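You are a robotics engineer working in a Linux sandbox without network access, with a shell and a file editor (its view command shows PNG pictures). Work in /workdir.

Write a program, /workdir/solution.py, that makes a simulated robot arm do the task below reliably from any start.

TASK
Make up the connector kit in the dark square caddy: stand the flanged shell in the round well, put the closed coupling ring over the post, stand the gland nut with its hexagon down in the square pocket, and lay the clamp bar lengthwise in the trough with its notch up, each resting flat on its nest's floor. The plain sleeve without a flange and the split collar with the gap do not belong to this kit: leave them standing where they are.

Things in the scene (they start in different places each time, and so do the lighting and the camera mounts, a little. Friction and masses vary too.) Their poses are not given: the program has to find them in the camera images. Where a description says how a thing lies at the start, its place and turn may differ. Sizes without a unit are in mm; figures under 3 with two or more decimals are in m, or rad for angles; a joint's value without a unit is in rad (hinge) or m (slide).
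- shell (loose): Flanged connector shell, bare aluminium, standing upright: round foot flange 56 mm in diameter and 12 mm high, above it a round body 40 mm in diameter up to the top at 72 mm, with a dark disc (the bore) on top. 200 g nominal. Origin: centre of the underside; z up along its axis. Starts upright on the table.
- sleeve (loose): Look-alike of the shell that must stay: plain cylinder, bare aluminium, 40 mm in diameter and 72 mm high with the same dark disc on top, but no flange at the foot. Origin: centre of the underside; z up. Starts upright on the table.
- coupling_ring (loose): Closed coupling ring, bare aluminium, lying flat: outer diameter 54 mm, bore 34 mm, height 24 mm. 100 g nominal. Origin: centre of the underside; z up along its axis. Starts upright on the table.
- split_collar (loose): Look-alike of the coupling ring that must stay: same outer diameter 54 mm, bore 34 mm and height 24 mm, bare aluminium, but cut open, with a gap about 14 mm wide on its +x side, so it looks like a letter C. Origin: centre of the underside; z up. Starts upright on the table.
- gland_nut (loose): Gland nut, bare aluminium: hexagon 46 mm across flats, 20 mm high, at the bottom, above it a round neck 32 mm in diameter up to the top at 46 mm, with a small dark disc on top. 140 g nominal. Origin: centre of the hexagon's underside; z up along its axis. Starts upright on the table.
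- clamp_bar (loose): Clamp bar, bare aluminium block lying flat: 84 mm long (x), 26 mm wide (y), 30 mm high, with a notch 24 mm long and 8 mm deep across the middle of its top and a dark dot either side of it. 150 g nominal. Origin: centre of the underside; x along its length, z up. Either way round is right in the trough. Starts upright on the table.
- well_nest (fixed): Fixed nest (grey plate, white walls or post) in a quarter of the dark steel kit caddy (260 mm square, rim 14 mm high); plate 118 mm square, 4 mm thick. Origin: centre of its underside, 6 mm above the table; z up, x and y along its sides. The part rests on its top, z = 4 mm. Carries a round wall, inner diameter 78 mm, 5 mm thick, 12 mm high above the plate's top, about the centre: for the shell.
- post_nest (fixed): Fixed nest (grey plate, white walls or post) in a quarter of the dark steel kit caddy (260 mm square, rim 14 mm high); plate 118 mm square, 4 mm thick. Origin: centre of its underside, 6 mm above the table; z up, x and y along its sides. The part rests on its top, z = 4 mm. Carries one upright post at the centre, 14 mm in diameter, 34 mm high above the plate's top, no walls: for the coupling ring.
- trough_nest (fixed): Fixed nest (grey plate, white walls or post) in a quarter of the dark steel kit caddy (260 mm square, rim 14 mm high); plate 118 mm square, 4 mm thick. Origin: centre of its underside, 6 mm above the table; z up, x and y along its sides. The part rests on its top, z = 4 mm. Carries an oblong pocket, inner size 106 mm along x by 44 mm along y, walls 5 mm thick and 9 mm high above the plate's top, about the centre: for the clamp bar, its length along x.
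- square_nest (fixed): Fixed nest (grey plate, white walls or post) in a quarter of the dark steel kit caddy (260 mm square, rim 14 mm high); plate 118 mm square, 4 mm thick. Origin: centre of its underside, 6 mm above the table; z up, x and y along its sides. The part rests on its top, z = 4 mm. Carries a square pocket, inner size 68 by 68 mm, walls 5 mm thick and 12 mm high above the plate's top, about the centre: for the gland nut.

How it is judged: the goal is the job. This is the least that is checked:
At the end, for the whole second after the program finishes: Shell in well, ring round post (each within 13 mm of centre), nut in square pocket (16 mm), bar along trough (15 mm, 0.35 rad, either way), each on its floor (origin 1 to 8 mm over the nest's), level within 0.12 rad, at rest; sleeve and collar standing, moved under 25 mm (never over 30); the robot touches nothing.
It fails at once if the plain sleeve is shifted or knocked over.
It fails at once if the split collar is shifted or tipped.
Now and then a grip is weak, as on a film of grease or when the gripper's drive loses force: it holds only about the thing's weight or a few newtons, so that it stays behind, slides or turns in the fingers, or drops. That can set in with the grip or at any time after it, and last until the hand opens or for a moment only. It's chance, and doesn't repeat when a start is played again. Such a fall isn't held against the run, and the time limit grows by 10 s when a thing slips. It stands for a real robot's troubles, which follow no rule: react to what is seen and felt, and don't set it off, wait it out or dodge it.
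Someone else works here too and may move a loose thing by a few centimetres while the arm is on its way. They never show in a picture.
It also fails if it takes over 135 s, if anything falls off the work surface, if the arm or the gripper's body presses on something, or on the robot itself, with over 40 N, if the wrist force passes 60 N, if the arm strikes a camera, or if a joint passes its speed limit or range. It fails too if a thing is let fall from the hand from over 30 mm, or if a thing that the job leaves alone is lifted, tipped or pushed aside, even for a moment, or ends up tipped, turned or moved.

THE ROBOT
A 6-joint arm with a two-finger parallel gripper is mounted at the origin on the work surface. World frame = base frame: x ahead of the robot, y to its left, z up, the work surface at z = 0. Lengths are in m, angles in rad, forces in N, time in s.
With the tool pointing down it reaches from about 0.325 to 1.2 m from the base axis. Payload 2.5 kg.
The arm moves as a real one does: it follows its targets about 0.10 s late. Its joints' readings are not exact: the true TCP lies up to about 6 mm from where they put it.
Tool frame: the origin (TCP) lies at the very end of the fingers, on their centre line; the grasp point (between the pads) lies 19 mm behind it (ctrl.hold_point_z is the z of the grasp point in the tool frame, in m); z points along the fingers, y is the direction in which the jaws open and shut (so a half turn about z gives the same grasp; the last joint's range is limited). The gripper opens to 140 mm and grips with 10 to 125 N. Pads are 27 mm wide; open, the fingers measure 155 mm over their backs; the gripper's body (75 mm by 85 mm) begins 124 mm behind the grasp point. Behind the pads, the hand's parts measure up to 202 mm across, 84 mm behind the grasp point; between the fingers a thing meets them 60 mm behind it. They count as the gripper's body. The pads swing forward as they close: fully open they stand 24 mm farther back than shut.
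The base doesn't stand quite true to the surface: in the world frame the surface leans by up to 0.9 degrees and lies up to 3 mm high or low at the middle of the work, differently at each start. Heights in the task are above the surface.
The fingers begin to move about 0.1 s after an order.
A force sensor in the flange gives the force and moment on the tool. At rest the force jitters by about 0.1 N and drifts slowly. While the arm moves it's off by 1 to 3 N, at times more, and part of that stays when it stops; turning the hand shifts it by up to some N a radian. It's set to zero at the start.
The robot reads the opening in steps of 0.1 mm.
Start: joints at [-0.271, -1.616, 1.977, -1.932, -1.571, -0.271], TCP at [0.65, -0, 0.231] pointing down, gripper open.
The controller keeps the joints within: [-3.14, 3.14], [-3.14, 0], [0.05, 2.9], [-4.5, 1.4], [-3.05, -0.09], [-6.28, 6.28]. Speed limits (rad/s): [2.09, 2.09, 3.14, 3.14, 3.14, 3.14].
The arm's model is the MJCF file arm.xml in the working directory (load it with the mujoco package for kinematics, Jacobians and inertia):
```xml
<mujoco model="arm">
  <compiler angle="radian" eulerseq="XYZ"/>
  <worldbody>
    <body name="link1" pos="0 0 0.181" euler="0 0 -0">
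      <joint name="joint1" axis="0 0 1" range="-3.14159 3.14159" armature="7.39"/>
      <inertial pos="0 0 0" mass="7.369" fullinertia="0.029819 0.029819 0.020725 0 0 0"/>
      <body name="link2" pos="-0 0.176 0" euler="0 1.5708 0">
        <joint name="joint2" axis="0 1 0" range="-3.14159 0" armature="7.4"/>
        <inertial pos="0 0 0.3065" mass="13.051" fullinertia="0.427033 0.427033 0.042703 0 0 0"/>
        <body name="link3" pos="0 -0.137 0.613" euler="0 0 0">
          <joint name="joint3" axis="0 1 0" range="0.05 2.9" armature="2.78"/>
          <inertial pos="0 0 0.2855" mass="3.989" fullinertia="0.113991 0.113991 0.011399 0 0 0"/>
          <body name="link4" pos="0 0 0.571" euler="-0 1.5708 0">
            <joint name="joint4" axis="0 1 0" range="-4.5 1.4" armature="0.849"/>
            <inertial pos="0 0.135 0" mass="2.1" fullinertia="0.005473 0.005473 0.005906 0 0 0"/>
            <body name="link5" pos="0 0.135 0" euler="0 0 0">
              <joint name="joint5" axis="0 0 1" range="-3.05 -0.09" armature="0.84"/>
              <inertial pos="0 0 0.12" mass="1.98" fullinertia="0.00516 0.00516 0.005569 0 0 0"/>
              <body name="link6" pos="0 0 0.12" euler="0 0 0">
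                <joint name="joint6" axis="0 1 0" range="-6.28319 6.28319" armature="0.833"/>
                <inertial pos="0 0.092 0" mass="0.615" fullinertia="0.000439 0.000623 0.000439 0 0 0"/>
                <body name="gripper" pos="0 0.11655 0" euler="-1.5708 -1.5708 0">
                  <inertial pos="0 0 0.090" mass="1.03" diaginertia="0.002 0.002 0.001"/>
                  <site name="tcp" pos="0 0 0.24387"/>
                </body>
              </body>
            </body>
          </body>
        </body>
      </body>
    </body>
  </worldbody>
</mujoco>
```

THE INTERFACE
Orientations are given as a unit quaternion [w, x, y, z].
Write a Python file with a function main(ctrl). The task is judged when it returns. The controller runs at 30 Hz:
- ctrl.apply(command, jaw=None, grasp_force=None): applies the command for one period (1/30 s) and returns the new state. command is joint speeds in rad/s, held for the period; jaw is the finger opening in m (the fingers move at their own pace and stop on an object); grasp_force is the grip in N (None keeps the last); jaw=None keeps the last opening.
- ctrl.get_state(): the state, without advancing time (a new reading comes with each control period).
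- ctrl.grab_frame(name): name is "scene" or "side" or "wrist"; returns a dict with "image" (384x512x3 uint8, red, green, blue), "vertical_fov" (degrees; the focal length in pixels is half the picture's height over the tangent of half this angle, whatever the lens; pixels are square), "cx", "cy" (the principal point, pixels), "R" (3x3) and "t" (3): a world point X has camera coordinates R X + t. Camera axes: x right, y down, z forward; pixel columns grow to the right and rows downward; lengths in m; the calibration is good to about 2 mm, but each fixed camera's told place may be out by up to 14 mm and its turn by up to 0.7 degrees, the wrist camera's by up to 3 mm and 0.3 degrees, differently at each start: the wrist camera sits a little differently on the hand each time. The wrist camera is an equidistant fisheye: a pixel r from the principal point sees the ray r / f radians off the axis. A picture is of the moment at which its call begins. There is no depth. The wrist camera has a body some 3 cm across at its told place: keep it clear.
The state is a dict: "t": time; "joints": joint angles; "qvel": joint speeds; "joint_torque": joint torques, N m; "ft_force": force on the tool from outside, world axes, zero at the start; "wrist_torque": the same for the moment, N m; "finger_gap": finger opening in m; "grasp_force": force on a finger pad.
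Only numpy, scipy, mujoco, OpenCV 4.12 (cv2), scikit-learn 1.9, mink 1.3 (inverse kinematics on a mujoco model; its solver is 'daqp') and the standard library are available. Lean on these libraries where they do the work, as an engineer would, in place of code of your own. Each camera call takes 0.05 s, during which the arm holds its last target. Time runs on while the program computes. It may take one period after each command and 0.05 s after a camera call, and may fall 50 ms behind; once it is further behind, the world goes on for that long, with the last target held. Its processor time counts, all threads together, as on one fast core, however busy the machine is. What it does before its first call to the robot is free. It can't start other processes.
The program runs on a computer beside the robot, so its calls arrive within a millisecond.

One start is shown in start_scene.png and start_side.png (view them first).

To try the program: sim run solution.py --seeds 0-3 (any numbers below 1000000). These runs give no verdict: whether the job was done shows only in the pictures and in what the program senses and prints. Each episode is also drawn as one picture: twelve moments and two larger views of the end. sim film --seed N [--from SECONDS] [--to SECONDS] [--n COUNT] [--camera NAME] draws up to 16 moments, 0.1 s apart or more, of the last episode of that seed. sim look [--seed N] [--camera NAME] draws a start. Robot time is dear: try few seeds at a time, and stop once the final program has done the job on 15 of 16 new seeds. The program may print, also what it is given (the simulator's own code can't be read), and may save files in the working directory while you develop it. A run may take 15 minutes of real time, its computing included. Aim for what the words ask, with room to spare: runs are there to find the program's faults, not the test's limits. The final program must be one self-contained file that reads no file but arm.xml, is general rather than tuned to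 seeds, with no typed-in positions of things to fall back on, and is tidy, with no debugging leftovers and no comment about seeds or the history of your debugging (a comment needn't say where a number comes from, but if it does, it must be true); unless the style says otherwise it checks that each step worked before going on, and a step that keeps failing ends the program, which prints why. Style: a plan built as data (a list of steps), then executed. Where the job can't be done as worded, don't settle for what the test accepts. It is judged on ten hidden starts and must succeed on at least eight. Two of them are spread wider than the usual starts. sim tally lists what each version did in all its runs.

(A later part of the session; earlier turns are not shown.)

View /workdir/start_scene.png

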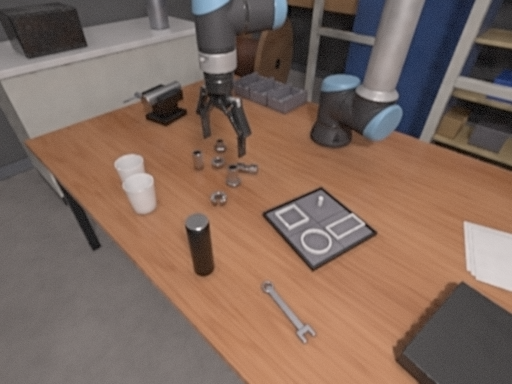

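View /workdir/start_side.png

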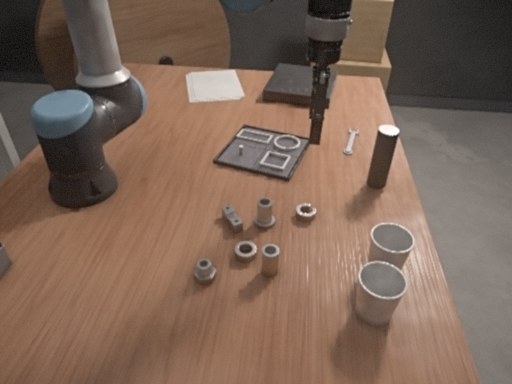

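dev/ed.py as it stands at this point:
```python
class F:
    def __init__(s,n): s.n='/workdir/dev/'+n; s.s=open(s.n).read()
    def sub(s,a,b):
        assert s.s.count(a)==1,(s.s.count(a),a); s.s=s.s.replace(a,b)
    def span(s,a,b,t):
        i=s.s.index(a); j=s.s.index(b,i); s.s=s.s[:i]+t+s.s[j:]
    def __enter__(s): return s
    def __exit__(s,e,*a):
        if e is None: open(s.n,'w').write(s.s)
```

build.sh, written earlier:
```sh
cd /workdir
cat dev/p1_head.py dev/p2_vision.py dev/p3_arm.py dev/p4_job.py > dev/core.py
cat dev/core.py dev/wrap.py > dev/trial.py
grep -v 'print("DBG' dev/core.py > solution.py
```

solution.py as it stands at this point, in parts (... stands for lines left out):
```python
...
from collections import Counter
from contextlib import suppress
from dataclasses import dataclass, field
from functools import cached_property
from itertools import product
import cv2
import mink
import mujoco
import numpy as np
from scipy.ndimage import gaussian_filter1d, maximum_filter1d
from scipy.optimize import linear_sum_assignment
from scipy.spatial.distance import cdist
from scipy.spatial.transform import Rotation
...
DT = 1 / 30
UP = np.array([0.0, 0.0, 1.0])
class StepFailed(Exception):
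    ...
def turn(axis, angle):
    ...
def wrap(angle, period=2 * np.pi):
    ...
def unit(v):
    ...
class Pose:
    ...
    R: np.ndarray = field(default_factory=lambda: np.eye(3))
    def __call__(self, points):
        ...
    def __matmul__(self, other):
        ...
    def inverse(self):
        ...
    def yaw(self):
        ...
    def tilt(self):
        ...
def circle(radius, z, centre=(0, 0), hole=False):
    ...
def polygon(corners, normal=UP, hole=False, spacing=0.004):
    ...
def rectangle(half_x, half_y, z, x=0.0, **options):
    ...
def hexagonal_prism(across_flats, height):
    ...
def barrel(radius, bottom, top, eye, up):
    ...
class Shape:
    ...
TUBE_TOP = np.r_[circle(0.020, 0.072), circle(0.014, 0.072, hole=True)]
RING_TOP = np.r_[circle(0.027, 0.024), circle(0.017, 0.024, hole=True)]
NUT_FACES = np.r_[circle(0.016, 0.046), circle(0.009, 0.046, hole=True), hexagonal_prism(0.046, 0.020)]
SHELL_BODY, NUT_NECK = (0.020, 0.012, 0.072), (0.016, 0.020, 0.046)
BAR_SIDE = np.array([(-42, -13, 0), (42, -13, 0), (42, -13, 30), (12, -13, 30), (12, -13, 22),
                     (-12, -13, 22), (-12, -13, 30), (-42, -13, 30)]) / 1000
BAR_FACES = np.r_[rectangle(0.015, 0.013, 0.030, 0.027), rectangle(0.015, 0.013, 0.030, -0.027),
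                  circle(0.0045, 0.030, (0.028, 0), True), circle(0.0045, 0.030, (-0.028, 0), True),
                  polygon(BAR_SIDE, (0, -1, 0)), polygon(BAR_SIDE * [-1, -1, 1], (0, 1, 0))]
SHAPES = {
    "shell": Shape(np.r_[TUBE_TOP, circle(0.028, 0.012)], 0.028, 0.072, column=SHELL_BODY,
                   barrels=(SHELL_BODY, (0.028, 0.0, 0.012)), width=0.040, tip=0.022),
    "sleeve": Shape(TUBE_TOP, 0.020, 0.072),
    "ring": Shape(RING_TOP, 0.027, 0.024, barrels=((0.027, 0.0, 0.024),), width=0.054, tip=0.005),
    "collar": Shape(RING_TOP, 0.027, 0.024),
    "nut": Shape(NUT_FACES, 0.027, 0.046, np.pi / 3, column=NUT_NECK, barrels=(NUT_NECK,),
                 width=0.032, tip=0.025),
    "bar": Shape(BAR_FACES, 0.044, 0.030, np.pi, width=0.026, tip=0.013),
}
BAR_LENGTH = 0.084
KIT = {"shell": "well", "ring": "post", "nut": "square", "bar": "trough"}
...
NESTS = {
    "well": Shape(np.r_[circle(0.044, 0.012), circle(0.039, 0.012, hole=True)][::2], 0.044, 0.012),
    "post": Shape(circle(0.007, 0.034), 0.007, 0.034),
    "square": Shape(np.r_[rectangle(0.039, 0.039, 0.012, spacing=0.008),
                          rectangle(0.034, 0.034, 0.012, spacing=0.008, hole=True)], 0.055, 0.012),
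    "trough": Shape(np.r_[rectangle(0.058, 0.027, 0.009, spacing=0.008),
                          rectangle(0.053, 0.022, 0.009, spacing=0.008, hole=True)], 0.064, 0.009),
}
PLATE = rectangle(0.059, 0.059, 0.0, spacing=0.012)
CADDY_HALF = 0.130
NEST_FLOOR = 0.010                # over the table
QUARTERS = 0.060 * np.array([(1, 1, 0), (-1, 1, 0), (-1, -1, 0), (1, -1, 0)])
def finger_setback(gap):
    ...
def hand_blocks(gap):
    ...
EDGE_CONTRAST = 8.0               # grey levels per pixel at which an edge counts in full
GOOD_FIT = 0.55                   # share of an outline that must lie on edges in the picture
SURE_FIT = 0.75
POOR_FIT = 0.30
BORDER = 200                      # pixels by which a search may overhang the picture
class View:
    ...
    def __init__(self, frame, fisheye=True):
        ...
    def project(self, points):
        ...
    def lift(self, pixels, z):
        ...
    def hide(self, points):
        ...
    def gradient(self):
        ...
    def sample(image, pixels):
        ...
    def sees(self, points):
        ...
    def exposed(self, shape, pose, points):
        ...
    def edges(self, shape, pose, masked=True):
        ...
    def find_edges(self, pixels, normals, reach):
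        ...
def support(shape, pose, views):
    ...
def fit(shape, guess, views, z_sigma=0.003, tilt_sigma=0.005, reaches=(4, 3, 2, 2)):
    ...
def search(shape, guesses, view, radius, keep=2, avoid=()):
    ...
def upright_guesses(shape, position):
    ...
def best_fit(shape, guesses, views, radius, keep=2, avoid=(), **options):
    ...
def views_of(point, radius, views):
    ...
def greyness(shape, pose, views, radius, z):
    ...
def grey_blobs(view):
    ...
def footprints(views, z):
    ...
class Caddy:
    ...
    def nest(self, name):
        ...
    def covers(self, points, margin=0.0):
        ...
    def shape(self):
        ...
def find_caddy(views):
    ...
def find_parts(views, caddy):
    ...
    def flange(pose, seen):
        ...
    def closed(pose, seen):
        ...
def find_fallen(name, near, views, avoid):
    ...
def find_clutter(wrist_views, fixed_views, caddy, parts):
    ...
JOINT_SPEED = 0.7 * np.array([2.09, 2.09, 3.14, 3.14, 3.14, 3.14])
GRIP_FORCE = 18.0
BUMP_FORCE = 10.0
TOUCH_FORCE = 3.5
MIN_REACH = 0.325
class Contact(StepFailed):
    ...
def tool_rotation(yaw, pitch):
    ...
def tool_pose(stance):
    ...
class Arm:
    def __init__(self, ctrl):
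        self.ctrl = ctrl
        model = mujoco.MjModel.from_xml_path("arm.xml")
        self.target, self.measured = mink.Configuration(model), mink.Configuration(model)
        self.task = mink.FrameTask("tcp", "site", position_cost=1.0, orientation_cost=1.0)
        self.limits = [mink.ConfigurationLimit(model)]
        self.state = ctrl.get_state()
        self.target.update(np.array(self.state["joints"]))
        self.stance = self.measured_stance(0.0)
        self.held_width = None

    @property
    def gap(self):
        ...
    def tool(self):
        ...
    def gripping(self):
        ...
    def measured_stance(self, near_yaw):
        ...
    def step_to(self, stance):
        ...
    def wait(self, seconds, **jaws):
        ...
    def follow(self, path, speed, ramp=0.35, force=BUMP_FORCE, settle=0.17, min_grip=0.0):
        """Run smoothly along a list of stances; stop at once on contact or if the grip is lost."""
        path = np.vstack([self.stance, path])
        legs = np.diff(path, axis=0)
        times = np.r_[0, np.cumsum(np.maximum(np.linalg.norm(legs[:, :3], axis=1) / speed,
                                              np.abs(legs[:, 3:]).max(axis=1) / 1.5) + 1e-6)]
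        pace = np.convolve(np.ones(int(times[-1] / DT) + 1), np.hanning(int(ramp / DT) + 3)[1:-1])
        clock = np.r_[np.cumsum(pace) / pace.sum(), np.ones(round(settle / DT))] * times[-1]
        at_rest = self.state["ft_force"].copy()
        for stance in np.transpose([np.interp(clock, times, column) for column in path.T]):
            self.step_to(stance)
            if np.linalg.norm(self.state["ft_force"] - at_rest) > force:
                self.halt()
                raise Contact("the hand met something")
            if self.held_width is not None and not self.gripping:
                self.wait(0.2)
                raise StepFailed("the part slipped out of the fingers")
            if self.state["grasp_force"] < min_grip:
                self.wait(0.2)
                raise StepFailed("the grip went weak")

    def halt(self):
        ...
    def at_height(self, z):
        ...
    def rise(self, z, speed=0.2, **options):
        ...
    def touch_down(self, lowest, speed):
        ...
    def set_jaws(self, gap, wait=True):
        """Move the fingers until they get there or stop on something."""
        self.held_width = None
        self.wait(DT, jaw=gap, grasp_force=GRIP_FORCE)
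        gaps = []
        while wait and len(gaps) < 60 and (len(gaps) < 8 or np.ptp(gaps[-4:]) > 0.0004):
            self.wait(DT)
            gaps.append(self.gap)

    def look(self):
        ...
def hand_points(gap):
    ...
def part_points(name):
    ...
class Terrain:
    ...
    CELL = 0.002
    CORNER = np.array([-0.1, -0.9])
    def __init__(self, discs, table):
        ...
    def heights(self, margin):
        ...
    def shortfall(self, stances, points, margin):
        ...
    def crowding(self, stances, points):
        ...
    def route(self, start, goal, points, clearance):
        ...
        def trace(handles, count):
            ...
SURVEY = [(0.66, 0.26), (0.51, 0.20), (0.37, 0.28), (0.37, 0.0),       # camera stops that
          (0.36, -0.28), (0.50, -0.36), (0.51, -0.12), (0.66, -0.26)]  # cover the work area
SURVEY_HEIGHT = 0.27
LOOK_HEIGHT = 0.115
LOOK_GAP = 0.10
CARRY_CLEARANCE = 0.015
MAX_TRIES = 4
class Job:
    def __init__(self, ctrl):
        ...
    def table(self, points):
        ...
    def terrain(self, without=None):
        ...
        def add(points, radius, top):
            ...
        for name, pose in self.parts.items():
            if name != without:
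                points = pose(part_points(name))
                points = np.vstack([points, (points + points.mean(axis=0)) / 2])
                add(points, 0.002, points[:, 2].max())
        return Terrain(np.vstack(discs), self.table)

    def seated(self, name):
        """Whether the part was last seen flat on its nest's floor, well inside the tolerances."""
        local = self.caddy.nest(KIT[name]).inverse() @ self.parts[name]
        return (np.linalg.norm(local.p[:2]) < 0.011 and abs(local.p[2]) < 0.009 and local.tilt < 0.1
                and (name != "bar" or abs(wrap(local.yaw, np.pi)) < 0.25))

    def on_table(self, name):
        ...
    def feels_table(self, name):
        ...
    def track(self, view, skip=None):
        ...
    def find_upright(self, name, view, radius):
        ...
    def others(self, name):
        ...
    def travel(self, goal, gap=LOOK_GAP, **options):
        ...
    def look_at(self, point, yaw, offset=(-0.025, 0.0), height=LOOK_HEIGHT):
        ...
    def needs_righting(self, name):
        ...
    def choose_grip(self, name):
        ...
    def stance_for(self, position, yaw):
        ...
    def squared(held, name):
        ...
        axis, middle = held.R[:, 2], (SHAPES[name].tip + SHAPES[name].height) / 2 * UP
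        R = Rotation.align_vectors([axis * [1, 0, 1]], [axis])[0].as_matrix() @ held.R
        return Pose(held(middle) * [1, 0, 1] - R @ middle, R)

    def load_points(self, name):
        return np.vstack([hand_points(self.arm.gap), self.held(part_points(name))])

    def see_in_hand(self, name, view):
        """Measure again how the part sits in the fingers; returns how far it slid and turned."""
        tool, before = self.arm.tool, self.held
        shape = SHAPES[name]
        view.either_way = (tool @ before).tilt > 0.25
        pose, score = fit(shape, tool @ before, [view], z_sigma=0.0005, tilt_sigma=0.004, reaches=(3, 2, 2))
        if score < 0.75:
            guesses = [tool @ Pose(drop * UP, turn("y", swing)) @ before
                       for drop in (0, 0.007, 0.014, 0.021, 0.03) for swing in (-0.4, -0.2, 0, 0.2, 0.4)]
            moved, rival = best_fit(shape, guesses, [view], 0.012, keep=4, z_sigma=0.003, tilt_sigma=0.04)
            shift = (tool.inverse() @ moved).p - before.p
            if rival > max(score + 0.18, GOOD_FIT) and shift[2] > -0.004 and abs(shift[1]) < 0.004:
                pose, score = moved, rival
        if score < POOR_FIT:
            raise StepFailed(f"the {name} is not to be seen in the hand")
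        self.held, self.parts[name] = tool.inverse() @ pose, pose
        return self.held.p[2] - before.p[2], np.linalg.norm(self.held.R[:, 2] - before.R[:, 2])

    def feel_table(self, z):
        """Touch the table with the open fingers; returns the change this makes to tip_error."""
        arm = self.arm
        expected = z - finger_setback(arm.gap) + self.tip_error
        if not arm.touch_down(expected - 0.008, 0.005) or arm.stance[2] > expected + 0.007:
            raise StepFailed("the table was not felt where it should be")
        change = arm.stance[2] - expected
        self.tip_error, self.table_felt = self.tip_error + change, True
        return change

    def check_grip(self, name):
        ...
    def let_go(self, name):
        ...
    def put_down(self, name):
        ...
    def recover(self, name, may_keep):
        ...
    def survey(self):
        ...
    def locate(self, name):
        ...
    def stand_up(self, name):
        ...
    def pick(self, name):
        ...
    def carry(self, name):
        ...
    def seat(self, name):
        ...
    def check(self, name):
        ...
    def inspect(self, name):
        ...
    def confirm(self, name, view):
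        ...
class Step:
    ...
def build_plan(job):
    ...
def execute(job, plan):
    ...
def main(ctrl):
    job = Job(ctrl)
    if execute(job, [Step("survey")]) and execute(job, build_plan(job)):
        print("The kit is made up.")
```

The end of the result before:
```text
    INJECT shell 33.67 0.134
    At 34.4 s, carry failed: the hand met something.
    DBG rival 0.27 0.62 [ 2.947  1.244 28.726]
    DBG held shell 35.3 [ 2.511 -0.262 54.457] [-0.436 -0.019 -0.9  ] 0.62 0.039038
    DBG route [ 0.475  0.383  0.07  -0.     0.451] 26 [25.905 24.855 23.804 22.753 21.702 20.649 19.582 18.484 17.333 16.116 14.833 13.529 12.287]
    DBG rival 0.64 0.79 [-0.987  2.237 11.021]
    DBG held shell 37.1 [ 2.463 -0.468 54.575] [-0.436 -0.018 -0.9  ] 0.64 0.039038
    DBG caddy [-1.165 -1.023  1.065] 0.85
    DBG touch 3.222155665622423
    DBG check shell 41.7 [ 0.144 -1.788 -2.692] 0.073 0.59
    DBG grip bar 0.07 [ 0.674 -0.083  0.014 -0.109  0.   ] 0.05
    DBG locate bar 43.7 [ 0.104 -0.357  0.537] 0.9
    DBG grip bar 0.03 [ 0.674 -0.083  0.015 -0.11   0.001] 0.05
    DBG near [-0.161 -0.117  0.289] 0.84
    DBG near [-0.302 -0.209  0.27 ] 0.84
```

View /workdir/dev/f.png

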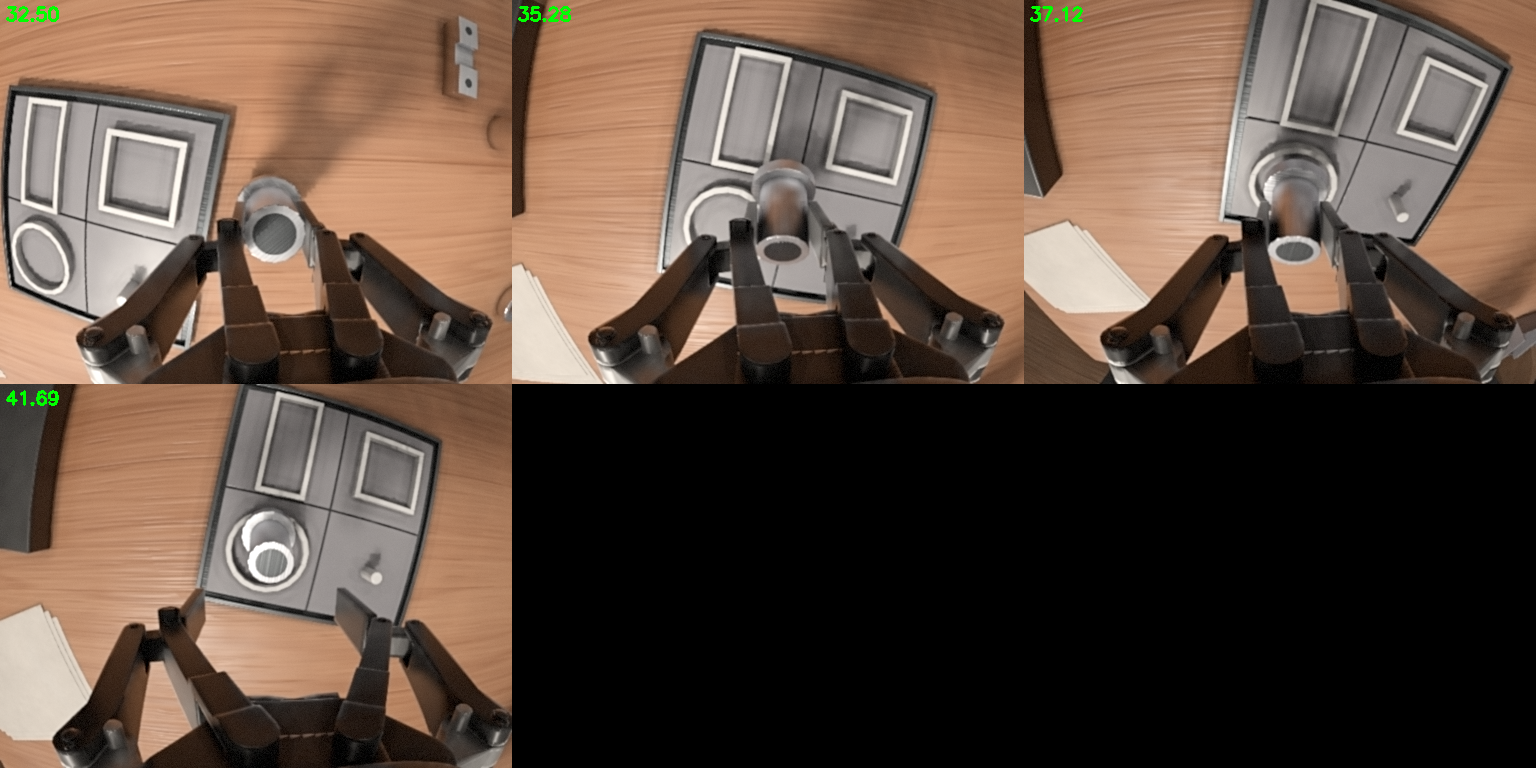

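```bash
cd /workdir/dev; python - <<'EOF'
from ed import F
with F('p4_job.py') as f:
    f.span("    def see_in_hand","    def feel_table" if False else "        if score < POOR_FIT:\n            raise StepFailed(f\"the {name} is not to be seen",'''    def see_in_hand(self, name, view):
        """Measure again how the part sits in the fingers; returns how far it slid and turned.

        Glare and grey backgrounds blur the evidence, so a part that sat square is taken to
        have moved only if another pose fits much better.
        """
        shape, tool, before = SHAPES[name], self.arm.tool, self.held
        view.either_way = (tool @ before).tilt > 0.25
        pose, score = fit(shape, tool @ before, [view], z_sigma=0.0005, tilt_sigma=0.004, reaches=(3, 2, 2))
        margin = 0.18 if abs(before.R[0, 2]) < 0.15 else 0.05
        if score < 0.93 - margin:
            guesses = [tool @ Pose(drop * UP, turn("y", swing)) @ before
                       for drop in np.arange(0, 0.04, 0.007) for swing in np.linspace(-0.6, 0.6, 7)]
            moved, rival = best_fit(shape, guesses, [view], 0.02, keep=6, z_sigma=0.005, tilt_sigma=0.08)
            shift = (tool.inverse() @ moved).p - before.p
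            print("DBG rival", round(score, 2), round(rival, 2), shift * 1e3)
            if rival > max(score + margin, GOOD_FIT) and shift[2] > -0.004 and abs(shift[1]) < 0.004:
                pose, score = moved, rival
''')
    f.sub('''        print("The kit is made up.")''','''        print("The kit is made up.")
        for name, nest in KIT.items():
            local = job.in_nest(name)
            print(f"  {name}: {1000 * np.linalg.norm(local.p[:2]):.1f} mm from the centre of the "
                  f"{nest} nest, tilted {local.tilt:.2f} rad")''')
    f.sub('''    def seated(self, name):''','''    def in_nest(self, name):
        return self.caddy.nest(KIT[name]).inverse() @ self.parts[name]

    def seated(self, name):''')
    f.sub("        local = self.caddy.nest(KIT[name]).inverse() @ self.parts[name]\n","        local = self.in_nest(name)\n")
    f.sub(", well inside the tolerances",", within the tolerances")
with F('p3_arm.py') as f:
    f.sub('''        at_rest = self.state["ft_force"].copy()
''','''        if not self.touching:
            self.unloaded = self.state["ft_force"].copy()
        limit, self.touching = force + self.load, False
''')
    f.sub('''            if np.linalg.norm(self.state["ft_force"] - at_rest) > force:
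''','''            if self.load > limit:
                self.touching = True
''')
    f.sub('''        self.held_width = None

    @property
    def gap''','''        self.held_width = None    # the opening at which a part is gripped
        self.touching = False     # whether the last move ended in contact
        self.unloaded = np.zeros(3)

    @property
    def load(self):
        """The wrist force over what it read when the hand last stood free."""
        return np.linalg.norm(self.state["ft_force"] - self.unloaded)

    @property
    def gap''')
EOF
cd ..; sh dev/build.sh; sim run dev/drop.py --seeds 8,12,13 > dev/out.txt; grep -v -E "DBG (near|route|marks|rival|held|caddy|grip)" dev/out.txt | cut -c1-170; sed -n '/---- the job/,$p' solution.py
```

```text
seed 8: ran (86.88 s, 10.47 s of it while the program computed)
  peaks (forces smoothed over 0.04 s; joint_speed as a share of its limit): {'wrist_N': 16.1, 'joint_speed': 0.65}; upsets: ['shell was moved 16 mm at 14.0 s']
  printed:
    DBG 11.3583 [ 0.004 -0.005 -0.   ] [-0.403  0.042  0.397  0.18   1.371 -1.294 -0.292] [0.539 0.305 0.01 ] {'nut': array([ 0.432, -0.132]), 'bar': array([ 0.413, -0.24
    DBG locate bar 12.9 [0.989 1.811 0.019] 0.81
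    DBG tip 1.6781873109899128
    INJECT bar 26.17 0.046
    At 26.8 s, carry failed: the part slipped out of the fingers.
    DBG locate bar 28.8 [ 26.377 -66.847   0.014] 0.47
    DBG fallen [0.586 0.368 0.026] [-0.16   0.925  0.345] 0.8618582399505584
    At 33.5 s, stand_up failed: the hand met something.
    DBG locate bar 34.6 [ 28.644 -60.952 -25.593] 0.5
    DBG fallen [0.582 0.399 0.038] [ 0.153 -0.906 -0.394] 0.8184863944217781
    At 54.1 s, stand_up failed: the hand met something.
    DBG locate bar 55.1 [-0.754 -0.655  0.294] 0.5
    DBG fallen [0.34  0.265 0.022] [ 0.141 -0.919 -0.369] 0.7075612040987432
    At 65.7 s, stand_up failed: there is nowhere to stand the bar.
    DBG locate bar 70.6 [  3.251 -16.903 -20.978] 0.48
    DBG fallen [0.342 0.25  0.003] [ 0.01  -0.036  0.999] 0.5039569051000239
    At 72.7 s, locate failed: the bar was not found.
    DBG locate bar 74.6 [  3.337 -16.914 -20.979] 0.48
    DBG fallen [0.342 0.249 0.003] [0.001 0.001 1.   ] 0.5051211518139668
    At 76.7 s, locate failed: the bar was not found.
    DBG locate bar 78.4 [  3.362 -16.902 -20.978] 0.48
    DBG fallen [0.342 0.25  0.003] [ 0.006 -0.004  1.   ] 0.5076352427288094
    At 80.4 s, locate failed: the bar was not found.
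    DBG locate bar 82.4 [  3.359 -16.924 -20.976] 0.49
    DBG fallen [0.342 0.25  0.003] [ 0.011 -0.029  1.   ] 0.5070836942864053
    At 84.4 s, locate failed: the bar was not found.
    Giving up: locate failed 4 times.
    log bb199
    weak [(19.82, 3.3), (19.96, 1.8), (26.67, 10.7), (26.8, 10.8), (26.93, 9.8), (43.99, 10.4)]
seed 12: ran (105.92 s, 5.41 s of it while the program computed)
  peaks (forces smoothed over 0.04 s; joint_speed as a share of its limit): {'wrist_N': 10.4, 'joint_speed': 0.63}
  printed:
    DBG 10.8667 [ 0.026 -0.006 -0.008] [ 0.214  0.248  0.112  1.151 -0.348 -0.787 -0.589] [0.449 0.36  0.011] {'nut': array([ 0.459, -0.363]), 'bar': array([ 0.511, -0.11
    DBG locate nut 12.4 [-0.62   0.035 -0.188] 0.8
    INJECT nut 21.52 0.045
    At 22.1 s, carry failed: the part slipped out of the fingers.
    DBG locate nut 23.9 [ 1.232 -9.505  0.035] 0.48
    DBG fallen [0.403 0.407 0.019] [0.044 0.337 0.94 ] 0.791334762736962
    DBG touch 1.8726415609101321
    DBG check nut 40.9 [0.98  0.623 1.31 ] 0.007 0.81
    DBG locate shell 42.7 [ 0.725 -1.392 -1.211] 0.89
    INJECT shell 50.83 0.104
    At 51.4 s, carry failed: the hand met something.
    DBG touch 1.3022737266383047
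    DBG check shell 58.8 [ 1.053  0.518 -0.332] 0.007 0.82
    DBG locate ring 61.1 [-0.496 -0.16   0.731] 0.93
    DBG tip 0.5962760873911475
    INJECT ring 72.07 0.163
    At 72.4 s, carry failed: the grip went weak.
    DBG locate ring 75.7 [  0.32    0.671 -20.005] 0.94
    DBG touch -2.0538944381642033
    DBG check ring 89.1 [ 1.175  0.407 -1.816] 0.005 0.95
    DBG locate bar 90.9 [ 0.466 -1.163 -0.202] 0.83
    DBG touch 1.1002882905999516
    DBG check bar 103.3 [ 0.143 -0.399  2.165] 0.017 0.88
    DBG check nut 104.4 [0.649 0.54  0.765] 0.028 0.85
    DBG check shell 104.4 [ 1.752  0.913 -2.115] 0.009 0.93
    DBG check ring 104.5 [ 1.724  1.183 -1.806] 0.019 0.96
    DBG check bar 104.5 [ 0.848 -0.779  2.304] 0.018 0.91
    The kit is made up.
      shell: 2.0 mm from the centre of the well nest, tilted 0.01 rad
      ring: 2.1 mm from the centre of the post nest, tilted 0.02 rad
      nut: 0.8 mm from the centre of the square nest, tilted 0.03 rad
      bar: 1.2 mm from the centre of the trough nest, tilted 0.02 rad
    log 313d7
    weak [(21.73, 0.2), (22.12, 13.8), (22.26, 13.2), (67.1, 0.9), (67.23, 3.0), (67.37, 0.5), (73.28, 2.6), (73.41, 1.4), (73.54, 0.4), (73.78, 3.7)]
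seed 13: ran (131.19 s, 9.68 s of it while the program computed)
  peaks (forces smoothed over 0.04 s; joint_speed as a share of its limit): {'wrist_N': 55.03, 'joint_speed': 0.63}; upsets: ['shell was moved 32 mm at 12.4 s']
  printed:
    DBG 11.675 [-0.001  0.003  0.005] [-0.523 -0.31   1.144  0.22   0.446 -1.697  0.721] [0.518 0.234 0.015] {'nut': array([ 0.69 , -0.031]), 'bar': array([ 0.662, -0.148
    DBG locate bar 12.9 [-0.302 -0.126  0.367] 0.85
    DBG tip -0.47057648743974295
    INJECT bar 25.23 0.136
    At 25.8 s, carry failed: the hand met something.
    DBG locate bar 28.3 [-20.501  -5.908 -39.931] 0.72
    DBG fallen [0.47  0.2   0.025] [-0.132 -0.031  0.991] 0.8382427264532434
    DBG touch 6.71548531170002
    DBG check bar 44.2 [-0.055  0.122  2.299] 0.018 0.84
    DBG locate ring 46.2 [ 0.783 -0.483  1.626] 0.9
    INJECT ring 54.76 0.07
    At 55.4 s, carry failed: the part slipped out of the fingers.
    DBG locate ring 57.1 [ -6.628 -27.369   0.069] 0.9
    DBG fallen [0.576 0.249 0.014] [-0.035 -0.027  0.999] 0.9142762381261045
    DBG touch -2.4736100143977757
    DBG check ring 74.4 [ 0.919 -0.022 -2.598] 0.014 0.89
    DBG locate nut 76.3 [-0.81   0.108  0.54 ] 0.85
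    At 80.4 s, pick failed: the nut slipped in the fingers.
    DBG locate nut 83.5 [ 0.927 -0.727  2.828] 0.83
    INJECT nut 90.53 0.021
    At 91.1 s, carry failed: the part slipped out of the fingers.
    DBG locate nut 93.0 [5.052 2.826 0.045] 0.82
    DBG fallen [0.459 0.189 0.015] [-0.014 -0.02   1.   ] 0.8033771755368181
    DBG locate shell 97.6 [-1.62   0.545 -0.065] 0.89
    DBG touch -2.1669186249587273
    DBG check shell 110.5 [ 0.371 -0.032 -1.863] 0.008 0.86
    DBG check bar 111.5 [ 0.175 -0.282  2.386] 0.021 0.89
    DBG check ring 111.6 [ 1.674  0.37  -1.48 ] 0.024 0.95
    DBG check nut 111.6 [ 7.932 -8.494  0.056] 0.027 0.8
    At 111.6 s, inspect failed: the nut does not rest in its nest.
    DBG locate nut 112.5 [ -1.918  -1.644 -11.286] 0.78
    DBG fallen [0.459 0.189 0.015] [-0.018 -0.023  1.   ] 0.8128407581435886
    DBG touch -0.4953718611613034
    DBG check nut 128.7 [ 0.504 -1.738  0.256] 0.018 0.83
    DBG check bar 129.6 [ 0.619 -0.042  2.08 ] 0.019 0.88
    DBG check ring 129.7 [ 1.851  0.967 -1.616] 0.027 0.94
    DBG check nut 129.7 [ 0.933 -1.733 -0.113] 0.024 0.83
    DBG check shell 129.8 [ 0.815 -0.183 -1.36 ] 0.017 0.87
    The kit is made up.
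      shell: 0.8 mm from the centre of the well nest, tilted 0.02 rad
      ring: 2.1 mm from the centre of the post nest, tilted 0.03 rad
      nut: 2.0 mm from the centre of the square nest, tilted 0.02 rad
      bar: 0.6 mm from the centre of the trough nest, tilted 0.02 rad
    log d1d06
    weak [(20.32, 3.6), (20.46, 0.8), (25.49, 0.2), (26.39, 0.2), (26.52, 0.2), (26.69, 0.3)]
seed 8 drawn, picture: /workdir/pics/film_25_8.png
seed 12 drawn, picture: /workdir/pics/film_25_12.png
seed 13 drawn, picture: /workdir/pics/film_25_13.png
3 run
# ---------------------------------------------------------------- the job

SURVEY = [(0.66, 0.26), (0.51, 0.20), (0.37, 0.28), (0.37, 0.0),       # camera stops that
          (0.36, -0.28), (0.50, -0.36), (0.51, -0.12), (0.66, -0.26)]  # cover the work area
SURVEY_HEIGHT = 0.27
LOOK_HEIGHT = 0.115
LOOK_GAP = 0.10
CARRY_CLEARANCE = 0.015
MAX_TRIES = 4


class Job:
    def __init__(self, ctrl):
        self.arm = Arm(ctrl)
        self.caddy = self.clutter = self.plane = None
        self.parts = {}           # name -> last known pose
        self.done = set()         # parts seen resting in their nests
        self.held = None          # pose of the gripped part in the tool frame
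        self.tip_error = 0.003    # how much lower the fingertips are than the pictures suggest
        self.table_felt = False

    # ----- what is known about the table

    def table(self, points):
        return points[..., :2] @ self.plane[:2] + self.plane[2]

    def terrain(self, without=None):
        discs = [self.clutter]

        def add(points, radius, top):
            discs.append(np.c_[points[:, :2], np.broadcast_to(np.c_[radius, top], (len(points), 2))])

        at = self.caddy.pose
        plates = at(np.array(list(product(*[np.linspace(-0.11, 0.11, 9)] * 2, [0]))))
        rim = at(rectangle(CADDY_HALF - 0.004, CADDY_HALF - 0.004, 0.004, spacing=0.008)[:, :3])
        walls = np.vstack([self.caddy.nest(name)(nest.outline[:, :3]) for name, nest in NESTS.items()])
        for points, radius in ((plates, 0.02), (rim, 0.005), (walls, 0.002)):
            add(points, np.full(len(points), radius), points[:, 2])
        for name, pose in self.parts.items():
            if name != without:
                points = pose(part_points(name))
                points = np.vstack([points, (points + points.mean(axis=0)) / 2])
                add(points, 0.002, points[:, 2].max())
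        return Terrain(np.vstack(discs), self.table)

    def in_nest(self, name):
        return self.caddy.nest(KIT[name]).inverse() @ self.parts[name]

    def seated(self, name):
        """Whether the part was last seen flat on its nest's floor, within the tolerances."""
        local = self.in_nest(name)
        return (np.linalg.norm(local.p[:2]) < 0.011 and abs(local.p[2]) < 0.009 and local.tilt < 0.1
                and (name != "bar" or abs(wrap(local.yaw, np.pi)) < 0.25))

    def on_table(self, name):
        """Whether the part was last seen standing upright on the bare table."""
        pose = self.parts[name]
        return pose.tilt < 0.1 and not self.caddy.covers(pose(part_points(name))).any()

    def feels_table(self, name):
        """A grip this low needs the fingertips' height taken by touch."""
        return not self.table_felt and SHAPES[name].tip < 0.02 and self.on_table(name)

    def track(self, view, skip=None):
        """Keep up with the loose parts in a picture, in case someone has moved one."""
        for name, pose in self.parts.items():
            shape = SHAPES[name]
            if (name == skip or self.caddy.covers(pose.p) or not views_of(pose(shape.height * UP), 0.04, [view])
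                    or fit(shape, pose, [view], z_sigma=0.001, reaches=(4, 2))[1] > GOOD_FIT):
                continue
            pose, score = self.find_upright(name, view, 0.06)
            if score > SURE_FIT:
                self.parts[name] = pose

    def find_upright(self, name, view, radius):
        shape, near = SHAPES[name], self.parts[name].p
        guesses = upright_guesses(shape, np.r_[near[:2], self.table(near)])
        return best_fit(shape, guesses, [view], radius, avoid=self.others(name), z_sigma=0.0003)

    def others(self, name):
        return [pose.p for other, pose in self.parts.items() if other != name]

    # ----- moving about

    def travel(self, goal, gap=LOOK_GAP, **options):
        """Move the empty hand to a stance, over whatever is in the way."""
        arm = self.arm
        goal = np.array(goal, float)
        arm.rise(min(goal[2], LOOK_HEIGHT), settle=0)
        line = np.linspace(arm.stance, goal, 100)
        lift = self.terrain().shortfall(line, hand_points(max(gap, arm.gap)), 0.02) + 0.012
        level = (line[:, 2] + lift)[lift > 0].max(initial=0)
        arm.rise(level, settle=0)
        arm.set_jaws(gap, wait=False)
        goal[2] = max(goal[2], level)
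        arm.follow([goal], 0.45, ramp=0.5, **options)

    def look_at(self, point, yaw, offset=(-0.025, 0.0), height=LOOK_HEIGHT):
        """A picture from over a point, the hand held back so that the fingers don't hide it."""
        xy = (point + turn("z", yaw) @ [*offset, 0])[:2]
        goal = np.r_[xy * max(1, MIN_REACH / np.linalg.norm(xy)), self.table(point) + height, yaw, 0]
        if not np.allclose(goal, self.arm.stance, atol=0.001):
            self.travel(goal)
        return self.arm.look()

    def look_closely(self, name, near, view):
        """The pose of a part however it lies, from the picture just taken and one from either side."""
        yaw = self.arm.stance[3]
        views = [view] + [self.look_at(near, yaw, (-0.04, side)) for side in (-0.06, 0.06)]
        return find_fallen(name, np.r_[near[:2], self.table(near)], views, self.others(name))

    def needs_righting(self, name):
        return self.parts[name].tilt > (0.4 if name == "bar" else 0.55)

    def choose_grip(self, name):
        """The stance, opening and expected width of the grip with most room to spare.

        The hand leans with a leaning part. For one that has to be righted it leans half as far,
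        so that it can lean the other way to set it down; the bar is then taken by its ends.
        """
        shape, pose, righting = SHAPES[name], self.parts[name], self.needs_righting(name)
        axis, width, slides = pose.R[:, 2], shape.width, (0,)
        if name != "bar":
            yaws = np.radians(np.arange(-180, 180, 7.5))
        elif righting and abs(pose.R[2, 1]) > abs(pose.R[2, 0]):
            yaws, width = wrap(pose.yaw + np.array([-np.pi / 2, np.pi / 2])), BAR_LENGTH
        else:
            yaws, slides = wrap(pose.yaw + np.array([0, np.pi])), (0, -0.012, 0.012, -0.022, 0.022)
        forward = np.c_[np.cos(yaws), np.sin(yaws), 0 * yaws]
        pitches = np.arctan2(forward @ axis, axis[2]) * (0.5 if righting else 1)
        approach = tool_rotation(yaws, pitches)[:, :, 2]
        awkward = (20 * np.abs(np.cross(UP, forward) @ axis) + 1e3 * (np.abs(pitches) > 1)
                   + 0.3 * np.abs(yaws - self.arm.stance[3]) + 0.3 * np.abs(yaws))
        depth = (shape.height - shape.tip) / 2
        terrain, options = self.terrain(without=name), []
        for spare, higher, slide in product((0.024, 0.014), (0, 0.004, 0.008, 0.012, 0.016), slides):
            tcp = pose([slide, 0, shape.tip + depth]) + approach * (depth + finger_setback(width)) + higher * UP
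            stances = np.c_[tcp, yaws, pitches]
            lowest = stances - [0, 0, self.feels_table(name) * (shape.tip - 0.005), 0, 0]
            points = np.vstack([hand_points(width + spare), hand_points(width)])
            cost = terrain.crowding(lowest, points) + awkward + 4 * (spare < 0.02) + 500 * higher + 150 * abs(slide)
            options.append((cost.min(), stances[cost.argmin()], width + spare))
            if options[0][0] < 2.5:
                break
        cost, stance, opening = min(options, key=lambda o: o[0])
        if cost > 1e3:
            raise StepFailed(f"there is no room for the fingers round the {name}")
        return stance + [0, 0, self.tip_error, 0, 0], opening, width

    def stance_for(self, position, yaw):
        """The stance that holds the gripped part upright with its origin at this position."""
        axis = self.held.R[:, 2]
        pitch = -np.arctan2(axis[0], -axis[2])
        return np.r_[position - tool_rotation(yaw, pitch) @ self.held.p, yaw, pitch]

    @staticmethod
    def squared(held, name):
        """A pose in the tool frame once the closing pads have turned the part square to them."""
        axis, middle = held.R[:, 2], (SHAPES[name].tip + SHAPES[name].height) / 2 * UP
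        R = Rotation.align_vectors([axis * [1, 0, 1]], [axis])[0].as_matrix() @ held.R
        return Pose(held(middle) * [1, 0, 1] - R @ middle, R)

    def load_points(self, name):
        return np.vstack([hand_points(self.arm.gap), self.held(part_points(name))])

    def see_in_hand(self, name, view):
        """Measure again how the part sits in the fingers; returns how far it slid and turned.

        Glare and grey backgrounds blur the evidence, so a part that sat square is taken to
        have moved only if another pose fits much better.
        """
        shape, tool, before = SHAPES[name], self.arm.tool, self.held
        view.either_way = (tool @ before).tilt > 0.25
        pose, score = fit(shape, tool @ before, [view], z_sigma=0.0005, tilt_sigma=0.004, reaches=(3, 2, 2))
        margin = 0.18 if abs(before.R[0, 2]) < 0.15 else 0.05
        if score < 0.93 - margin:
            guesses = [tool @ Pose(drop * UP, turn("y", swing)) @ before
                       for drop in np.arange(0, 0.04, 0.007) for swing in np.linspace(-0.6, 0.6, 7)]
            moved, rival = best_fit(shape, guesses, [view], 0.02, keep=6, z_sigma=0.005, tilt_sigma=0.08)
            shift = (tool.inverse() @ moved).p - before.p
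            if rival > max(score + margin, GOOD_FIT) and shift[2] > -0.004 and abs(shift[1]) < 0.004:
                pose, score = moved, rival
        if score < POOR_FIT:
            raise StepFailed(f"the {name} is not to be seen in the hand")
        self.held, self.parts[name] = tool.inverse() @ pose, pose
        return self.held.p[2] - before.p[2], np.linalg.norm(self.held.R[:, 2] - before.R[:, 2])

    def refind(self, name, radius):
        """See that the part is still where it was, within radius; returns its sideways shift."""
        before, view, steady = self.parts[name], self.arm.look(), self.on_table(name)
        view.either_way = not steady
        shape = SHAPES[name]
        pose, score = max(fit(shape, before, [view], z_sigma=0.0005),
                          best_fit(shape, [before], [view], radius, z_sigma=0.0005), key=lambda f: f[1])
        if score < (GOOD_FIT if steady else POOR_FIT):
            raise StepFailed(f"the {name} is no longer where it was")
        self.parts[name] = pose
        return (pose.p - before.p)[:2]

    def feel_table(self, z):
        """Touch the table with the open fingers; returns the change this makes to tip_error."""
        arm = self.arm
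        expected = z - finger_setback(arm.gap) + self.tip_error
        if not arm.touch_down(expected - 0.008, 0.005) or arm.stance[2] > expected + 0.007:
            raise StepFailed("the table was not felt where it should be")
        change = arm.stance[2] - expected
        self.tip_error, self.table_felt = self.tip_error + change, True
        return change

    def check_grip(self, name):
        slid, turned = self.see_in_hand(name, self.arm.look())
        if slid > 0.005 or turned > 0.15:
            raise StepFailed(f"the {name} slipped in the fingers")

    def let_go(self, name):
        """Open as far as there is room, and rise clear."""
        arm, terrain = self.arm, self.terrain(without=name)
        stance = arm.stance - [0, 0, self.tip_error, 0, 0]
        spare = next((spare for spare in (0.018, 0.010)
                      if terrain.shortfall(stance, hand_points(arm.gap + spare), 0.002) < 0), 0.005)
        arm.set_jaws(arm.gap + spare)
        self.held = None
        arm.rise(arm.stance[2] + 0.008, speed=0.03, ramp=0.1, settle=0)
        arm.rise(self.table(arm.stance) + LOOK_HEIGHT, settle=0)

    def put_down(self, name):
        """Lower the part gently on to whatever is under it, and let go."""
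        arm, terrain = self.arm, self.terrain(without=name)
        depth = -terrain.shortfall(arm.stance, self.held(part_points(name)), 0.0)
        arm.touch_down(arm.stance[2] - max(depth, 0) - 0.012, 0.008)
        self.parts[name] = arm.tool @ self.held
        self.let_go(name)

    def recover(self, name, may_keep):
        """Come clear after a failed step; returns the action to go on with.

        A part still in the hand is put down to be gripped afresh. Over the caddy there is
        nowhere flat for that, so there it is kept if it may be.
        """
        arm = self.arm
        if self.held is not None:
            self.parts[name] = arm.tool @ self.held
            if arm.gripping:
                keep = may_keep and self.caddy.covers(self.parts[name].p, 0.02)
                if keep:
                    arm.rise(arm.stance[2] + 0.015, speed=0.05)
                with suppress(StepFailed):
                    self.see_in_hand(name, arm.look())
                    if keep:
                        return "carry"
            arm.held_width = None
            if arm.gap > 0.01:
                self.put_down(name)
            else:
                self.parts[name].p[2] = self.table(self.parts[name].p)
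        self.held = None
        arm.rise(LOOK_HEIGHT, speed=0.1)
        return "locate"

    # ----- steps

    def survey(self):
        """Photograph the work area and find the caddy, the parts and anything else in the way."""
        arm = self.arm
        fixed = [View(arm.ctrl.grab_frame(name), fisheye=False) for name in ("scene", "side")]
        views = [arm.look()]
        arm.rise(SURVEY_HEIGHT - 0.04)
        for x, y in SURVEY:
            arm.follow([[x, y, SURVEY_HEIGHT, 0, 0]], 0.55, ramp=0.5)
            views.append(arm.look())
        self.caddy = find_caddy(views)
        self.parts = find_parts(views, self.caddy)
        self.clutter = find_clutter(views, fixed, self.caddy, self.parts)
        feet = np.array([pose.p for pose in self.parts.values()] + [self.caddy.pose.p - NEST_FLOOR * UP])
        self.plane = np.linalg.lstsq(np.vstack([np.c_[feet[:, :2], np.ones(len(feet))], 0.07 * np.eye(3)[:2]]),
                                     np.r_[feet[:, 2], 0, 0], rcond=None)[0]

    def locate(self, name):
        """Look at the part from close by."""
        shape = SHAPES[name]
        near = self.parts[name].p
        yaw = np.clip(self.arm.stance[3], -1, 1)
        if self.on_table(name):
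            yaw = self.choose_grip(name)[0][3]
        view = self.look_at(near, yaw)
        self.track(view, skip=name)
        pose, score = self.find_upright(name, view, 0.07)
        if score < SURE_FIT or self.caddy.covers(pose.p, shape.radius):
            pose = self.look_closely(name, near, view)
        self.parts[name] = pose
        if self.seated(name):
            self.done.add(name)

    def stand_up(self, name):
        """If the part has toppled, stand it on a free spot of the table."""
        if not self.needs_righting(name):
            return
        self.pick(name)
        arm, terrain, points = self.arm, self.terrain(without=name), self.load_points(name)
        spots = self.parts[name].p + np.array(list(product(*[np.linspace(-0.24, 0.24, 17)] * 2, [0])))
        spots[:, 2] = self.table(spots) + 0.006
        reach = np.linalg.norm(spots[:, :2], axis=1)
        spots = spots[(reach > 0.42) & (reach < 0.75) & ~self.caddy.covers(spots, 0.06)]
        goals = self.stance_for(0 * UP, arm.stance[3]) + np.c_[spots, np.zeros((len(spots), 2))]
        cost = terrain.crowding(goals, points) + 3 * np.linalg.norm((goals - arm.stance)[:, :2], axis=1)
        if not np.isfinite(cost).any():
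            raise StepFailed(f"there is nowhere to stand the {name}")
        path = terrain.route(arm.stance, goals[np.argmin(cost)], points, 0.012)
        arm.rise(path[0, 2], speed=0.1, settle=0)
        arm.follow(path, 0.15)
        self.put_down(name)
        self.locate(name)
        if self.needs_righting(name):
            raise StepFailed(f"the {name} did not stay upright")

    def pick(self, name):
        """Come down round the part, grip it and lift it just clear."""
        arm, shape, pose = self.arm, SHAPES[name], self.parts[name]
        stance, opening, width = self.choose_grip(name)
        steady = self.on_table(name)
        self.travel(np.r_[stance[:2], arm.stance[2], stance[3:]], opening, settle=0)
        above = max(pose(part_points(name))[:, 2].max() + 0.016, stance[2] + 0.015)
        arm.follow([arm.at_height(above)], 0.2, force=7.0)
        stance[:2] += self.refind(name, 0.010)
        if np.linalg.norm(stance[:2] - arm.stance[:2]) > 0.0015:
            arm.follow([np.r_[stance[:2], arm.stance[2:]]], 0.05, ramp=0.1, settle=0)
        bottom = stance[2] + 0.004 * self.feels_table(name)
        arm.follow([np.r_[stance[:2], bottom, stance[3:]]], 0.05 if steady else 0.012, force=7.0)
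        self.refind(name, 0.005)
        if self.feels_table(name):
            arm.follow([arm.at_height(stance[2] + self.feel_table(pose.p[2]))], 0.06,
                       ramp=0.15, settle=0.05, force=3 * BUMP_FORCE)
        arm.set_jaws(0.0)
        if abs(arm.gap - width) > 0.004:
            arm.set_jaws(opening)
            raise StepFailed(f"the grip on the {name} is the wrong width")
        arm.held_width = arm.gap
        self.held = self.squared(arm.tool.inverse() @ self.parts[name], name)
        if steady:
            gripped, score = best_fit(shape, [arm.tool @ self.held], [arm.look()], 0.006, z_sigma=0.0003)
            if score > GOOD_FIT:
                self.held = arm.tool.inverse() @ gripped
        arm.rise(arm.stance[2] + CARRY_CLEARANCE, speed=0.06, force=2 * BUMP_FORCE)
        if steady:
            self.check_grip(name)
        elif not self.needs_righting(name):
            self.see_in_hand(name, arm.look())

    def carry(self, name):
        """Take the part to above its nest, keeping low and going round what stands in the way."""
        arm, nest = self.arm, self.caddy.nest(KIT[name])
        terrain, points = self.terrain(without=name), self.load_points(name)
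        if name == "bar":
            turns = wrap(nest.yaw - self.parts[name].yaw + np.array([0, np.pi]))
        else:
            turns = np.radians(np.arange(-90, 91, 15))
        yaws = arm.stance[3] + turns
        goals = np.array([self.stance_for(nest.p + 0.004 * UP, yaw) for yaw in yaws])
        cost = np.minimum(terrain.crowding(goals, hand_points(arm.gap + 0.018)), 50)
        goal = goals[np.argmin(cost + np.abs(turns) + 0.3 * np.abs(yaws))]
        path = terrain.route(arm.stance, goal, points, CARRY_CLEARANCE)
        arm.rise(path[0, 2], speed=0.1, settle=0)
        edge = np.argmax(self.caddy.covers(path, SHAPES[name].radius + 0.025))
        if edge > 5:
            arm.follow(path[:edge], 0.22, ramp=0.4, min_grip=GRIP_FORCE / 2)
            self.check_grip(name)
            path = path[edge:]
        arm.follow(path, 0.15, ramp=0.4, force=8.0)

    def seat(self, name):
        """Line the part up with its nest as one picture shows them both, and set it down."""
        arm, view = self.arm, self.arm.look()
        self.see_in_hand(name, view)
        for other, pose in self.parts.items():
            view.hide(pose(part_points(other)))
        seen, score = fit(self.caddy.shape, self.caddy.pose, [view], z_sigma=0.0003, tilt_sigma=0.001,
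                          reaches=(6, 4, 3, 2))
        if score > GOOD_FIT:
            self.caddy.pose = seen
        nest = self.caddy.nest(KIT[name])
        skew = wrap(nest.yaw - self.parts[name].yaw, np.pi) if name == "bar" else 0
        stance = self.stance_for(nest.p, arm.stance[3] + skew)
        arm.follow([np.r_[stance[:2], arm.stance[2], stance[3:]]], 0.05, ramp=0.15, settle=0.1)
        arm.follow([arm.at_height(stance[2] + 0.007)], 0.025, ramp=0.15, force=6.0, settle=0.07)
        arm.touch_down(stance[2] - 0.010, 0.008)
        self.parts[name] = arm.tool @ self.held
        self.let_go(name)

    def check(self, name):
        """See from close by that the part rests in its nest."""
        self.confirm(name, self.look_at(self.caddy.nest(KIT[name]).p, self.arm.stance[3]))

    def inspect(self, name):
        """See from above the whole caddy, with the hand well clear, that it still does."""
        self.confirm(name, self.look_at(self.caddy.pose.p, 0.0, (-0.07, 0.0), 0.17))

    def confirm(self, name, view):
        shape, nest = SHAPES[name], self.caddy.nest(KIT[name])
        self.done.discard(name)
        pose, score = best_fit(shape, upright_guesses(shape, nest.p), [view], 0.015, z_sigma=0.002, tilt_sigma=0.03)
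        local = nest.inverse() @ pose
        if score < SURE_FIT or local.tilt > 0.06:
            pose = self.look_closely(name, nest.p, view)
        self.parts[name] = pose
        if not self.seated(name):
            raise StepFailed(f"the {name} does not rest in its nest")
        self.done.add(name)


@dataclass(frozen=True)
class Step:
    action: str
    part: str = None


def build_plan(job):
    """Fill the farthest nest first, so that no part is carried past one already placed."""
    start = np.mean([job.parts[name].p for name in KIT], axis=0)
    order = sorted(KIT, key=lambda name: -np.linalg.norm(job.caddy.nest(KIT[name]).p - start))
    actions = ("locate", "stand_up", "pick", "carry", "seat", "check")
    return ([Step(action, name) for name in order for action in actions]
            + [Step("inspect", name) for name in order])


def execute(job, plan):
    """Run the steps in turn, going back after a failure; False if a step keeps failing."""
    failures, index, failed = Counter(), 0, False
    while index < len(plan):
        step = plan[index]
        try:
            if failed:
                resume = Step(job.recover(step.part, may_keep=failures[step] == 1), step.part)
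                index, failed = plan.index(resume if step.part else step), False
                continue
            if step.part not in job.done or step.action == "inspect":
                getattr(job, step.action)(*filter(None, [step.part]))
            index += 1
        except StepFailed as reason:
            print(f"At {job.arm.state['t']:.1f} s, {step.action} failed: {reason}.")
            failures[step] += 1
            failed = True
            if failures[step] == MAX_TRIES:
                print(f"Giving up: {step.action} failed {MAX_TRIES} times.")
                return False
    return True


def main(ctrl):
    job = Job(ctrl)
    if execute(job, [Step("survey")]) and execute(job, build_plan(job)):
        print("The kit is made up.")
        for name, nest in KIT.items():
            local = job.in_nest(name)
            print(f"  {name}: {1000 * np.linalg.norm(local.p[:2]):.1f} mm from the centre of the "
                  f"{nest} nest, tilted {local.tilt:.2f} rad")
```

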